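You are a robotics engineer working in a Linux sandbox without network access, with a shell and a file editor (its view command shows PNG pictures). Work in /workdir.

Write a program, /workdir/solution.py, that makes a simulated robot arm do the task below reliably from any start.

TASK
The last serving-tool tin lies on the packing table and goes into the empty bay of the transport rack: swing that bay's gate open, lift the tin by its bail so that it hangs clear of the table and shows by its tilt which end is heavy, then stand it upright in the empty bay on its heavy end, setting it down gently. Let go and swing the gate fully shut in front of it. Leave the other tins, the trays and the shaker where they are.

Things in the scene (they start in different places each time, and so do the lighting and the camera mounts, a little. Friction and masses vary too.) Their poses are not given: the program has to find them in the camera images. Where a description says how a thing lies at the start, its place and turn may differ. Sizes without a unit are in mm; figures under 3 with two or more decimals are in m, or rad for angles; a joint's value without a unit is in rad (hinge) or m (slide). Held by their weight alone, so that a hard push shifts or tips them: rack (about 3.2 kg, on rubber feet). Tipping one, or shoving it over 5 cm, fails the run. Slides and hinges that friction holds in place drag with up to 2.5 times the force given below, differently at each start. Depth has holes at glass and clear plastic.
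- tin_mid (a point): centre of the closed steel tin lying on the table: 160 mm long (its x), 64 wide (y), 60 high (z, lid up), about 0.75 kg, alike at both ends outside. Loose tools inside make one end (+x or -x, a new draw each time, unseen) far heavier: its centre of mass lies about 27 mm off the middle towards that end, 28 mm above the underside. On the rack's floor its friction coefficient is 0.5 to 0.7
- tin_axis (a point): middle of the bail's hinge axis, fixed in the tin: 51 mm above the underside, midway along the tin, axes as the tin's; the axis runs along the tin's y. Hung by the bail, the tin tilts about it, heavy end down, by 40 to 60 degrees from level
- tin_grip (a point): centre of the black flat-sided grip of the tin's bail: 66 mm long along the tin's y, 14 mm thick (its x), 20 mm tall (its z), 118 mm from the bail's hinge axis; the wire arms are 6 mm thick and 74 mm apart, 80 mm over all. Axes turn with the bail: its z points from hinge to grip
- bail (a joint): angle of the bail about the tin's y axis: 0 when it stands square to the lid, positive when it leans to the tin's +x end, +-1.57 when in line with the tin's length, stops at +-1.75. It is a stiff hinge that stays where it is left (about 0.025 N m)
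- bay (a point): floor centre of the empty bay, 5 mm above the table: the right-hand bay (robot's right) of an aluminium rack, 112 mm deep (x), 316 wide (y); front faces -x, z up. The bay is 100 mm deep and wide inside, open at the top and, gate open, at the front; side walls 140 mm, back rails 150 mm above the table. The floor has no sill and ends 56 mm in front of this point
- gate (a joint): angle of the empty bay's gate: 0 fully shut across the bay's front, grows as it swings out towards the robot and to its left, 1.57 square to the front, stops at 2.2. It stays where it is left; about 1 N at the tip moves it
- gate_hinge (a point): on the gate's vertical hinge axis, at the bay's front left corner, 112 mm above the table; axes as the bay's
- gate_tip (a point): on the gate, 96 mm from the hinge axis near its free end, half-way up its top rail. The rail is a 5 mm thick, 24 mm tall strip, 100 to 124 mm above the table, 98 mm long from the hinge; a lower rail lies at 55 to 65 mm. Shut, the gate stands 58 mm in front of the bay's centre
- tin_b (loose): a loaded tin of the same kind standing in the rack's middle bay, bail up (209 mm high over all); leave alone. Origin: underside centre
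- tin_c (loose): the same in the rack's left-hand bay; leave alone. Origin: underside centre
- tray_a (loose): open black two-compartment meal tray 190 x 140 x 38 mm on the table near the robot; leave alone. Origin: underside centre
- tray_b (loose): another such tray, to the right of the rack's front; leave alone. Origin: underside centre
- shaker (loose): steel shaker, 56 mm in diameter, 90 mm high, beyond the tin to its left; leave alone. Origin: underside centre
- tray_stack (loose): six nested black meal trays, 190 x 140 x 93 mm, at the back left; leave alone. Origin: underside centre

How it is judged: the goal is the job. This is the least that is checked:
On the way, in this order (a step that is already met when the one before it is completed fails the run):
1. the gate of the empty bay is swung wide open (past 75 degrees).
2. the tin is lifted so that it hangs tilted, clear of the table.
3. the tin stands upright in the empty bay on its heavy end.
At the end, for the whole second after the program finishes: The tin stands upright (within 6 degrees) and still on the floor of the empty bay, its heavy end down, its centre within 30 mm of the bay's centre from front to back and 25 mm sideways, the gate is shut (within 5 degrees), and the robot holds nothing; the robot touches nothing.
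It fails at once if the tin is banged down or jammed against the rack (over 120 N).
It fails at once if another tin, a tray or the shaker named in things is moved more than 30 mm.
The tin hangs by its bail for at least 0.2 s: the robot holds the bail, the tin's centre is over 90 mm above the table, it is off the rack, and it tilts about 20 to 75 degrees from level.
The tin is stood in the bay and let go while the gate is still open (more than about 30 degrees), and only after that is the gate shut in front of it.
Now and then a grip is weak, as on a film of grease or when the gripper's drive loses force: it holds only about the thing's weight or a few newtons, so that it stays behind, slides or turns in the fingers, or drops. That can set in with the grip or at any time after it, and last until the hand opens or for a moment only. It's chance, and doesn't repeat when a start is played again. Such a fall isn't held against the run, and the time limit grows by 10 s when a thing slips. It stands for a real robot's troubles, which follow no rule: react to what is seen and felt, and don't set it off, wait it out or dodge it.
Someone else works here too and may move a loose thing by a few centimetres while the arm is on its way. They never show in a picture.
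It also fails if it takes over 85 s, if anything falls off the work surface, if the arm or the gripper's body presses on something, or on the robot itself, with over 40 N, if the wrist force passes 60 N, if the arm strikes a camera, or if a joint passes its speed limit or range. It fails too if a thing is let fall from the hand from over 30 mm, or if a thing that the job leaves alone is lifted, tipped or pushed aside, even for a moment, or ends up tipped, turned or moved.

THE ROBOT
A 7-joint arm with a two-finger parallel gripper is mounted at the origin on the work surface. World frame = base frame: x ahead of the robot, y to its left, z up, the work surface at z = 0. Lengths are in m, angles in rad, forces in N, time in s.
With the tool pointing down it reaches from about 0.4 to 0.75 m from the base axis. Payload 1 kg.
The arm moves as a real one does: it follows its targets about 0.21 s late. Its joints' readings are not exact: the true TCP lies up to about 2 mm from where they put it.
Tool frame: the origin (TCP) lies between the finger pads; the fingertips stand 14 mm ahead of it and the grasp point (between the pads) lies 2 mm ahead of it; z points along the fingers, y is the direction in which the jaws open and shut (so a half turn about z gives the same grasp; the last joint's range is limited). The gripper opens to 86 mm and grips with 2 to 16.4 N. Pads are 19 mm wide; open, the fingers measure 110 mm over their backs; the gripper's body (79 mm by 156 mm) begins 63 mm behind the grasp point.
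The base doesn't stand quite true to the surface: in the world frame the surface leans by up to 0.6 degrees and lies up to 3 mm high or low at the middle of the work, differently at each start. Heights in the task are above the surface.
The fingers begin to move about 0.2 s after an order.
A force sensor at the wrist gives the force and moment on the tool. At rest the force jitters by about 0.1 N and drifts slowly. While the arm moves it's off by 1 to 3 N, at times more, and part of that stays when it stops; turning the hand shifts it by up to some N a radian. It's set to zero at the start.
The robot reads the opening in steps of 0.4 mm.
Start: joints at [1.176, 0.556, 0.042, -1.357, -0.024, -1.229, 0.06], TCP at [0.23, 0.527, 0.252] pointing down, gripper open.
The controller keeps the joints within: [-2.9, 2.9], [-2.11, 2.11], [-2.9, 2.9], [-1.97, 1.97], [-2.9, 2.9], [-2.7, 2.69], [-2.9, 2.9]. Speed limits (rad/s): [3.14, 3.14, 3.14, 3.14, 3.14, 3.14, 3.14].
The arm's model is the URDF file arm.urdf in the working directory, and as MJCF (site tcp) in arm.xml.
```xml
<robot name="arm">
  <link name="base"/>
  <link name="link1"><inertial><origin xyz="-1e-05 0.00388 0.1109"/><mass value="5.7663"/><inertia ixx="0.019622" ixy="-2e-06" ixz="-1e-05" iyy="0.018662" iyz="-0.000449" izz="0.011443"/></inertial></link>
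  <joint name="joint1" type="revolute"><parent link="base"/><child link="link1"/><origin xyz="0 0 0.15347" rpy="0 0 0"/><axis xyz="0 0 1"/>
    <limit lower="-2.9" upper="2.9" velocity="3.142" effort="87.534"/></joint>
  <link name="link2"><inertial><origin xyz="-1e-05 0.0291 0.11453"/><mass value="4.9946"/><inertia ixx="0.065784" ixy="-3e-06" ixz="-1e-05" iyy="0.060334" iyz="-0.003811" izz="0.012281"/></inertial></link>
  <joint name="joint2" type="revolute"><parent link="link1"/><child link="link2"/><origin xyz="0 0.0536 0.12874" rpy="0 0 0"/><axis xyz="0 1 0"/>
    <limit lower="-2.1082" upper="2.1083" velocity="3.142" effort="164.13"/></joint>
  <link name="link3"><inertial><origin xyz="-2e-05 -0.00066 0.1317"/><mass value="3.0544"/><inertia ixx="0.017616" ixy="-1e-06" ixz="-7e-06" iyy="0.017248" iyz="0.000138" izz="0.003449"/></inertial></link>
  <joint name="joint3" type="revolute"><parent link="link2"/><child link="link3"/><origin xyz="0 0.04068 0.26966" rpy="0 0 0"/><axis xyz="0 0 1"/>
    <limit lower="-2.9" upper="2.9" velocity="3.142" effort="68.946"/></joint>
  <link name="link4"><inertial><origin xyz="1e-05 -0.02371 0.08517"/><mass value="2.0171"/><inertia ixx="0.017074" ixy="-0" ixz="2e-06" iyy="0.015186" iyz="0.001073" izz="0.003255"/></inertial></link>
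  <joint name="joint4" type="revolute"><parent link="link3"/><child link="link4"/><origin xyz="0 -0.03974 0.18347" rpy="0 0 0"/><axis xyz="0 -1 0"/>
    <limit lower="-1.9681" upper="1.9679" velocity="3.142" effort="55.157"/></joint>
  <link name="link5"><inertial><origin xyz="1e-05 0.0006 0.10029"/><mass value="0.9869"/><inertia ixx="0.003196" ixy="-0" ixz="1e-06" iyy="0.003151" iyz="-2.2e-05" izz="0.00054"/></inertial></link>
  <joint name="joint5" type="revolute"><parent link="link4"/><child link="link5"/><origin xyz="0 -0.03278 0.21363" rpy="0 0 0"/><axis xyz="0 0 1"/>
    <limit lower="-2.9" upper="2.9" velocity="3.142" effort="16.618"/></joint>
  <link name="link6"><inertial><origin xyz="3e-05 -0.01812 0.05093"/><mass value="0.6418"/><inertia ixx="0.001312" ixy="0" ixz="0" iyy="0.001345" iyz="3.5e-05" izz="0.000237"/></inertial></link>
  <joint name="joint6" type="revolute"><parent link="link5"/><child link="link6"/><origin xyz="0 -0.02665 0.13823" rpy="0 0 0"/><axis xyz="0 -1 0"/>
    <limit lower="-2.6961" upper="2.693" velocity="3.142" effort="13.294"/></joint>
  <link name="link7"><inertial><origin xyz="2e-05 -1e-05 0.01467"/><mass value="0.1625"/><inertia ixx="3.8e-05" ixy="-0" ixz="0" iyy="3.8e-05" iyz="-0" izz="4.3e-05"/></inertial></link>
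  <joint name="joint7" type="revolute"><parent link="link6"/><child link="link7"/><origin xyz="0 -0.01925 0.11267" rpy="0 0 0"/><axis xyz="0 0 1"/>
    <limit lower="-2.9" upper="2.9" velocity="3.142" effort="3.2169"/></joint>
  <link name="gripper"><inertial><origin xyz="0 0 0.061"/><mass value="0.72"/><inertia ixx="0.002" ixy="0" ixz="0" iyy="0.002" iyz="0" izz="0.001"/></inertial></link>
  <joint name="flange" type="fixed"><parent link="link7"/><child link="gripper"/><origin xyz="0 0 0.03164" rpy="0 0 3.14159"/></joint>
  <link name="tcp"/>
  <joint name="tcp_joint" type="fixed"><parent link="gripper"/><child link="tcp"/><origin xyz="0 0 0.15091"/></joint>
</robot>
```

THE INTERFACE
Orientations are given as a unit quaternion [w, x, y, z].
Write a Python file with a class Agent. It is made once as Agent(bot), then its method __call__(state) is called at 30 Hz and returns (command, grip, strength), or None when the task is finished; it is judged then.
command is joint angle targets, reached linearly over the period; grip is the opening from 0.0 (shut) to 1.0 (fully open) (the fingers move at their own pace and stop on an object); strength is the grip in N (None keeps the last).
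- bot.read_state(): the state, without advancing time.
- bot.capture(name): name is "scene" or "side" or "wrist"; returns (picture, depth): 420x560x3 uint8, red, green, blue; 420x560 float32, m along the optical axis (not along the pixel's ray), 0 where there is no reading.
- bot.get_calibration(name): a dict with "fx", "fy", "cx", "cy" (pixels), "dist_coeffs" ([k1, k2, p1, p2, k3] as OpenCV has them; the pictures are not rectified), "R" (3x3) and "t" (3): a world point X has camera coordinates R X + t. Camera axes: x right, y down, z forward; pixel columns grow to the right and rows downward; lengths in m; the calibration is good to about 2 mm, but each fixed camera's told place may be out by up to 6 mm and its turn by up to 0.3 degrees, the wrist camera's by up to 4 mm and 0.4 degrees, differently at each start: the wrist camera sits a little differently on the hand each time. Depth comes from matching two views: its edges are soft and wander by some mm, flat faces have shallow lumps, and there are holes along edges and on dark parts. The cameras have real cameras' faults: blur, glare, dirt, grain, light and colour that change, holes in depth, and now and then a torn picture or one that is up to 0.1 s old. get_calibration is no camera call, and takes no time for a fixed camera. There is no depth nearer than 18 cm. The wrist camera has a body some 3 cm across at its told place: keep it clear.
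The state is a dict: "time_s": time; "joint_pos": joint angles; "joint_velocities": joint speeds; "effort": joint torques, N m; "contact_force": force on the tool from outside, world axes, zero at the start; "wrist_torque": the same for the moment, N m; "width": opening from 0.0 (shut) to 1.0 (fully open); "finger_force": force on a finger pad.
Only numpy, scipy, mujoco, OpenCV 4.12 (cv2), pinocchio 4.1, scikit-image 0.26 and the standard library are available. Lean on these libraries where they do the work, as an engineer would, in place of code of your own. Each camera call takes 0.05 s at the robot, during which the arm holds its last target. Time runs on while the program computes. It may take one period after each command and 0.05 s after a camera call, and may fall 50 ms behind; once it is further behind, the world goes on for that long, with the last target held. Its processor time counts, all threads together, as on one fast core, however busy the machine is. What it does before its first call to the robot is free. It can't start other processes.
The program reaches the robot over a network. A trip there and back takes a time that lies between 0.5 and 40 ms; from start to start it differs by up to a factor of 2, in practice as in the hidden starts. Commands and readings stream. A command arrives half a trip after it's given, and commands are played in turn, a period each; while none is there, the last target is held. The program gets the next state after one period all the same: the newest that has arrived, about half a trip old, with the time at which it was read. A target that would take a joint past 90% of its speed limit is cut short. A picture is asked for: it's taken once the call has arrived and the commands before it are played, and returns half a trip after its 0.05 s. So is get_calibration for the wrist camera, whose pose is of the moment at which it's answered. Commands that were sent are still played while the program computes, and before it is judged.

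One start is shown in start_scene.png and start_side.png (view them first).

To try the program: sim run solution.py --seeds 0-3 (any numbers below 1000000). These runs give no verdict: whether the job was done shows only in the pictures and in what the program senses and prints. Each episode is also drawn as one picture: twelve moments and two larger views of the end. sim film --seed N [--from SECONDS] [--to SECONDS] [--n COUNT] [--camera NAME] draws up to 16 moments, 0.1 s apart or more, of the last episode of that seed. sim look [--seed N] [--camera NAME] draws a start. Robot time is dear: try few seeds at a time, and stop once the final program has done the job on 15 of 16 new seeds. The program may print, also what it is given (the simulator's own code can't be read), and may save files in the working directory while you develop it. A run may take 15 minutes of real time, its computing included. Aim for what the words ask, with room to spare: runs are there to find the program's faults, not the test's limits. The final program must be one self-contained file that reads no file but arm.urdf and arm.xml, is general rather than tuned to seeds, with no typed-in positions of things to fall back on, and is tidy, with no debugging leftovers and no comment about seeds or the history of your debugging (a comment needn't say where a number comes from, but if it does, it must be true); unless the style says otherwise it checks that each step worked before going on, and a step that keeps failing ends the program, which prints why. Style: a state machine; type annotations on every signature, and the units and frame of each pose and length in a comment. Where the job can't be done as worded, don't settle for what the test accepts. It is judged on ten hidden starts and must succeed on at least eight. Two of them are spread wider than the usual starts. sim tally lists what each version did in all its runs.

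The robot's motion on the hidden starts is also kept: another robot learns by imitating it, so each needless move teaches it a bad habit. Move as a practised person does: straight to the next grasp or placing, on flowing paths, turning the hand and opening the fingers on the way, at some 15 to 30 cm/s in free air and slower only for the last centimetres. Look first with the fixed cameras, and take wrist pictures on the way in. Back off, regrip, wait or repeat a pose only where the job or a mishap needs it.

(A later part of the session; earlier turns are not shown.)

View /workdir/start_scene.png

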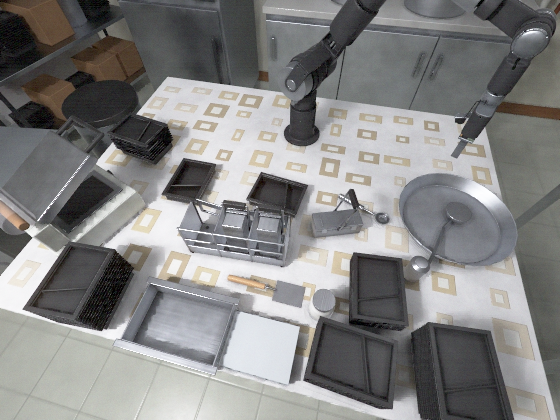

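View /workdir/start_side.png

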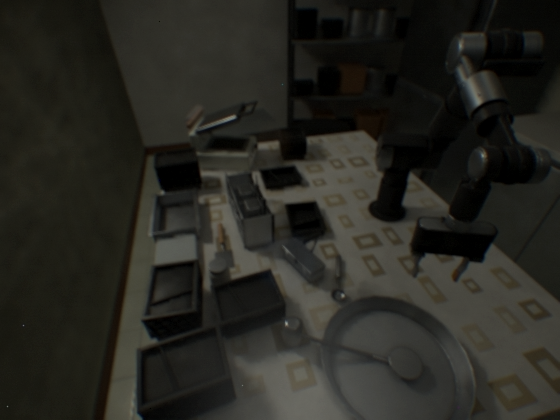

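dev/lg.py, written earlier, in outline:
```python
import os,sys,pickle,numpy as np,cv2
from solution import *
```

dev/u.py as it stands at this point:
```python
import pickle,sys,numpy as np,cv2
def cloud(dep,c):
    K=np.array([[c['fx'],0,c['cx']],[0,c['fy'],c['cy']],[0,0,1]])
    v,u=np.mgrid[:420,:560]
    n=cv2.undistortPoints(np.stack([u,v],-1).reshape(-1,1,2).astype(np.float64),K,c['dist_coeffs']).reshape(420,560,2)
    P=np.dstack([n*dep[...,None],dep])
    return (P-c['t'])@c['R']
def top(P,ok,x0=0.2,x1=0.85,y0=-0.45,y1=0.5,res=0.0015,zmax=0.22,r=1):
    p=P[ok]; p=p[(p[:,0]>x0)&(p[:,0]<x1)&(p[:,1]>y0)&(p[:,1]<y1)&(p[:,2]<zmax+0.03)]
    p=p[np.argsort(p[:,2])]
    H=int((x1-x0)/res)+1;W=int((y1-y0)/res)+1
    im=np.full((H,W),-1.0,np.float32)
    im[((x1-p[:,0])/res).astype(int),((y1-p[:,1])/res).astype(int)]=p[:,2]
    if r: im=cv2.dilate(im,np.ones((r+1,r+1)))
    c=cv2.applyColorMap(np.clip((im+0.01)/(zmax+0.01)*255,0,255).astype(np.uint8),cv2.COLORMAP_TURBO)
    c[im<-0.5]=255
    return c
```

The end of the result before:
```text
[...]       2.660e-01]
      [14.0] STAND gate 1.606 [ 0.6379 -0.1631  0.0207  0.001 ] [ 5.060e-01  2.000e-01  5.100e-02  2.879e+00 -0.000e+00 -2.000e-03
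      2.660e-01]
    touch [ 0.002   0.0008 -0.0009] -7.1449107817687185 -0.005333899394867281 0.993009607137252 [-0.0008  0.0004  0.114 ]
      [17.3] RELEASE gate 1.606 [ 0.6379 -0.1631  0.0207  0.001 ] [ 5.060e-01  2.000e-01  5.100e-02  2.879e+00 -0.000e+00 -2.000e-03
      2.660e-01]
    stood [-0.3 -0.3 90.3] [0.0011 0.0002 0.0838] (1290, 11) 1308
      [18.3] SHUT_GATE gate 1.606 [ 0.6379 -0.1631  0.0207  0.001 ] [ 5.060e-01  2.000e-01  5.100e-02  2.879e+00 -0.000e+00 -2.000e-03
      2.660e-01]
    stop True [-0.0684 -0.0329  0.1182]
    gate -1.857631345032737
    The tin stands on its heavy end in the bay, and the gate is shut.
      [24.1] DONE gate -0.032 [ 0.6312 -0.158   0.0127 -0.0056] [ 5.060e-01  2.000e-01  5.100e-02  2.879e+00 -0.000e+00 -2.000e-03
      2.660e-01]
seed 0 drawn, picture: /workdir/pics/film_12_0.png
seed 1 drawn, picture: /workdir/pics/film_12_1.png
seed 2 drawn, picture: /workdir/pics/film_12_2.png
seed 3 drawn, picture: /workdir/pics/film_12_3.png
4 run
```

View /workdir/pics/film_12_1.png

```bash
cd /workdir; python dev/lg.py 8; python dev/lg.py 8 21 25 3; cat > dev/t2.py <<'E'
from lg import *
sys.path.insert(0,'dev');from u import top
ims=[]
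for i in map(int,sys.argv[1:]):
    cal,log,pics=load(i);row=[]
    for p in [p for p in pics if p['name']=='wrist' and p['state'] in('OPEN_GATE','SHUT_GATE','STAND')][:5]:
        r=fit_rack(p['pts'],Rack(*p['rack']),(.025,.006),.001); P=r.to_bay(p['pts'])
        I=top(P,np.ones(len(P),bool),-.17,.08,-.08,.15,.0006,r=1)
        for b in RACK_BOXES: cv2.rectangle(I,(int((.15-b[1]-b[4])/.0006),int((.08-b[0]-b[3])/.0006)),(int((.15-b[1]+b[4])/.0006),int((.08-b[0]+b[3])/.0006)),(0,0,0))
        cv2.putText(I,f"{p['state']} {gate_angle(p['pts'],r) or 9:.3f} {r.yaw:.3f}",(5,400),0,.6,(0,0,0));row.append(I)
    ims.append(np.hstack(row))
cv2.imwrite('dev/b.png',np.vstack(ims))
E
python dev/t2.py 8 9 10 11
```

View /workdir/dev/a.png

View /workdir/dev/b.png

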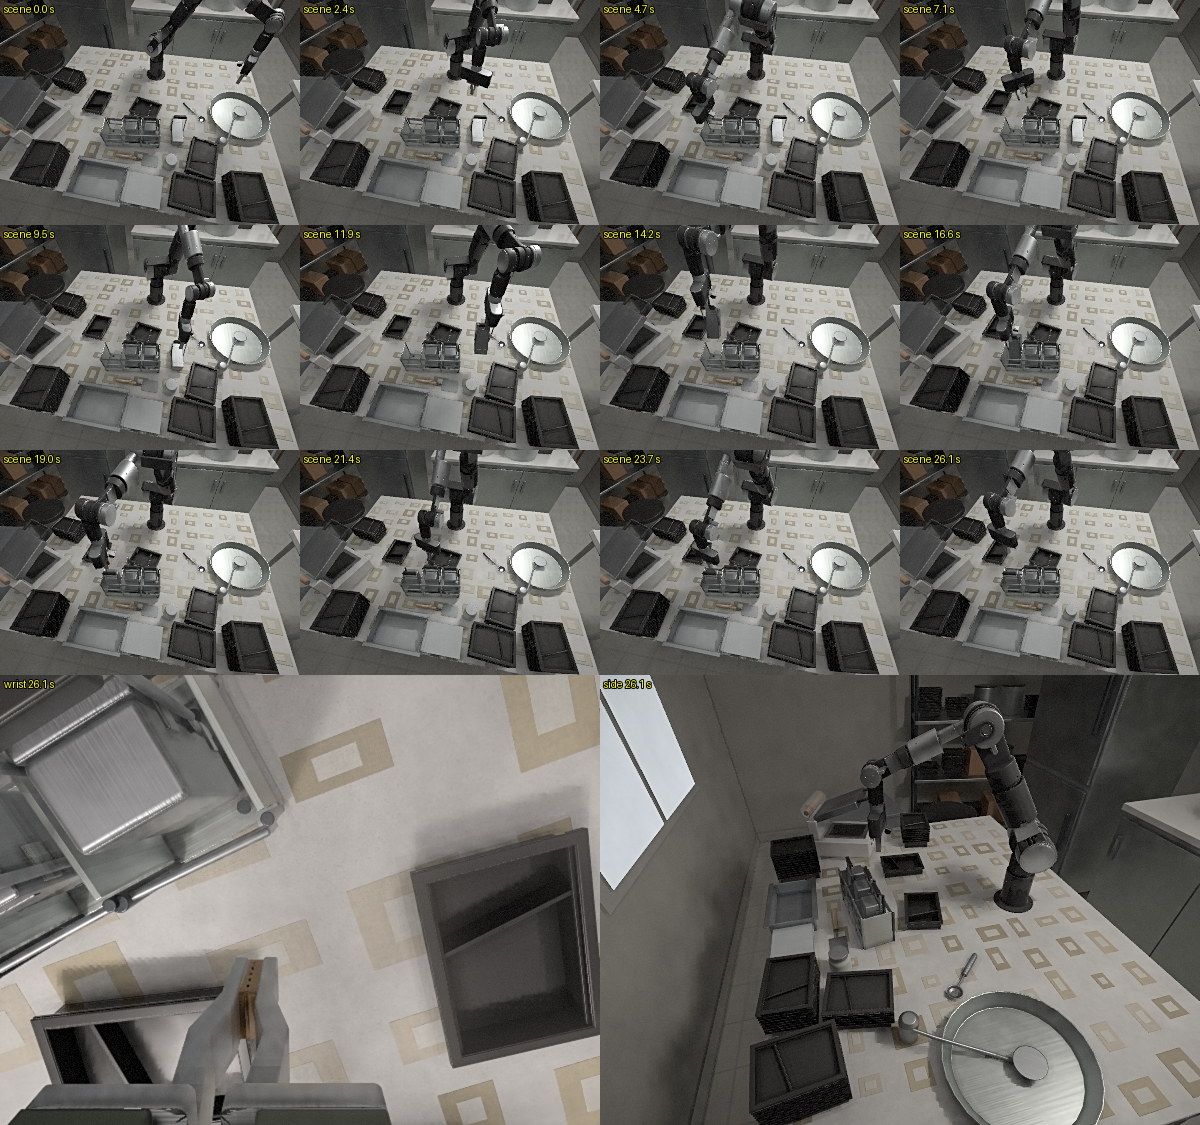

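```text
21.01 SHUT_ [462.8 -85.1 121.8] [464.9 -81.3 141.1] F [-1.5  1.4  0.4] M [-0.02 -0.   -0.02] w0.4 f0.0
21.11 SHUT_ [462.5 -93.3 121.8] [463.9 -81.2 130. ] F [-1.7  1.  -0.4] M [ 0.    0.01 -0.02] w0.4 f0.0
21.21 SHUT_ [ 463.1 -103.4  121.8] [463.6 -82.1 124.8] F [-2.4  0.8 -0.6] M [-0.01  0.02  0.01] w0.4 f0.0
21.31 SHUT_ [ 464.7 -113.5  121.8] [463.8 -87.1 123.1] F [-1.7  0.7 -0.1] M [ 0.02 -0.02 -0.01] w0.4 f0.0
21.41 SHUT_ [ 467.3 -123.4  121.8] [460.9 -96.6 121.2] F [-2.1  1.3  1.5] M [ 0.31 -0.08  0.03] w0.4 f0.9
21.51 SHUT_ [ 470.8 -133.   121.8] [ 461.3 -105.7  120.9] F [-4.5  2.8  0.4] M [ 0.38  0.34 -0.01] w0.4 f1.1
21.61 SHUT_ [ 475.3 -142.1  121.8] [ 462.9 -117.4  120.9] F [-5.6  1.1  1.5] M [ 0.28  0.49 -0.04] w0.4 f1.1
21.71 SHUT_ [ 480.6 -150.7  121.8] [ 465.9 -128.1  120.9] F [-5.2  1.6  1.8] M [ 0.23  0.55 -0.02] w0.4 f1.1
21.81 SHUT_ [ 486.8 -158.6  121.8] [ 470.2 -138.8  121. ] F [-4.8  1.5 -0.1] M [ 0.2   0.51 -0.03] w0.4 f1.1
21.91 SHUT_ [ 493.7 -165.8  121.8] [ 475.5 -147.4  121.1] F [-6.3  0.  -0.6] M [ 0.12  0.59 -0.04] w0.4 f1.1
22.01 SHUT_ [ 501.2 -172.3  121.8] [ 482.2 -155.3  121.3] F [-5.1  0.9 -1.6] M [ 0.05  0.6  -0.03] w0.4 f1.1
22.11 SHUT_ [ 509.3 -177.8  121.8] [ 489.1 -162.6  121.4] F [-4.4  1.2 -1.4] M [-0.    0.59 -0.05] w0.4 f1.1
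22.21 SHUT_ [ 517.9 -182.5  121.8] [ 496.8 -169.1  121.5] F [-4.2  0.4 -1.6] M [-0.01  0.55 -0.04] w0.4 f1.1
22.31 SHUT_ [ 526.7 -186.2  121.8] [ 504.9 -174.6  121.4] F [-3.7  0.  -2.2] M [ 0.01  0.49 -0.04] w0.4 f1.1
22.41 SHUT_ [ 534.  -188.3  121.8] [ 513.6 -179.3  121.3] F [-4.1  0.4 -2.2] M [ 0.1   0.43 -0.03] w0.4 f1.1
22.51 SHUT_ [ 537.8 -189.1  121.8] [ 522.2 -182.6  121.2] F [-4.5  0.6 -0.3] M [0.24 0.46 0.01] w0.4 f1.3
22.61 SHUT_ [ 539.5 -189.2  121.8] [ 530.3 -184.9  121.2] F [-3.3  2.3 -0.1] M [0.42 0.39 0.03] w0.4 f1.2
22.71 SHUT_ [ 541.  -189.3  121.8] [ 535.6 -186.3  121.2] F [-3.9  1.8 -0.3] M [0.39 0.37 0.02] w0.4 f1.1
22.81 SHUT_ [ 542.5 -189.4  121.8] [ 538.4 -188.1  121.5] F [-3.7  2.1 -0.2] M [0.32 0.38 0.01] w0.4 f1.0
22.91 SHUT_ [ 544.  -189.5  121.8] [ 540.5 -188.2  121.5] F [-3.4  2.3 -0.4] M [0.34 0.38 0.02] w0.4 f1.0
23.01 SHUT_ [ 545.5 -189.6  121.8] [ 542.1 -189.1  121.6] F [-3.7  2.1  0.2] M [0.33 0.37 0.03] w0.4 f1.0
23.11 SHUT_ [ 546.9 -189.7  121.8] [ 543.3 -190.3  121.8] F [-4.2  2.3 -0.7] M [0.29 0.37 0.03] w0.4 f0.9
23.21 SHUT_ [ 548.  -189.7  121.8] [ 544.5 -190.8  121.9] F [-3.5  1.9 -0.1] M [0.28 0.38 0.01] w0.4 f0.9
23.31 SHUT_ [ 548.2 -189.8  121.8] [ 546.  -190.7  121.9] F [-3.9  1.3  0.1] M [0.21 0.37 0.02] w0.4 f0.9
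23.41 SHUT_ [ 548.2 -189.8  121.8] [ 547.2 -190.6  121.8] F [-4.1  1.1  0.1] M [0.15 0.38 0.  ] w0.4 f0.9
23.51 SHUT_ [ 548.2 -189.8  121.8] [ 547.9 -190.5  121.9] F [-3.7  0.8 -0.3] M [ 0.1   0.38 -0.01] w0.4 f0.9
23.61 SHUT_ [ 548.2 -189.8  121.9] [ 548.1 -190.5  121.9] F [-3.8  0.7 -0.4] M [0.04 0.37 0.01] w0.4 f0.9
23.71 SHUT_ [ 547.3 -189.8  124.8] [ 548.1 -190.5  121.9] F [-3.7  0.4 -0.5] M [-0.    0.36 -0.01] w0.4 f0.9
23.81 SHUT_ [ 544.4 -190.   134.2] [ 548.1 -190.5  121.9] F [-3.5 -0.1 -0.9] M [-0.06  0.34 -0.01] w0.4 f0.8
23.91 SHUT_ [ 540.2 -190.3  148.1] [ 547.9 -190.3  122.4] F [-2.5  0.  -0.4] M [-0.04  0.08 -0.01] w0.4 f0.2
24.01 SHUT_ [ 535.8 -190.5  162.5] [ 545.4 -188.8  126.1] F [-1.8  1.8 -1.3] M [ 0.01  0.02 -0.01] w0.4 f0.0
24.11 SHUT_ [ 531.4 -190.8  176.8] [ 543.  -189.9  139.5] F [-1.6  0.   0.3] M [-0.03 -0.03 -0.01] w0.4 f0.0
24.21 SHUT_ [ 527.  -191.1  191.1] [ 538.6 -189.7  154.1] F [-2.2 -0.4  1.1] M [-0.01  0.   -0.01] w0.4 f0.0
24.31 SHUT_ [ 522.7 -191.3  205.4] [ 534.8 -189.1  169. ] F [-0.4 -0.8  0.6] M [-0.01  0.01  0.  ] w0.4 f0.0
24.41 SHUT_ [ 519.1 -191.6  217.1] [ 530.6 -188.9  183.5] F [-1.5  0.6 -0.5] M [ 0.   -0.   -0.01] w0.4 f0.0
24.51 SHUT_ [ 517.5 -191.7  222.3] [ 526.  -189.7  197.8] F [-0.5 -0.1 -0.5] M [-0.01  0.01 -0.01] w0.4 f0.0
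24.61 DONE [ 517.4 -191.7  222.8] [ 522.1 -191.   210.5] F [-1.8  0.5  0.2] M [-0.01  0.02 -0.02] w0.4 f0.0
```

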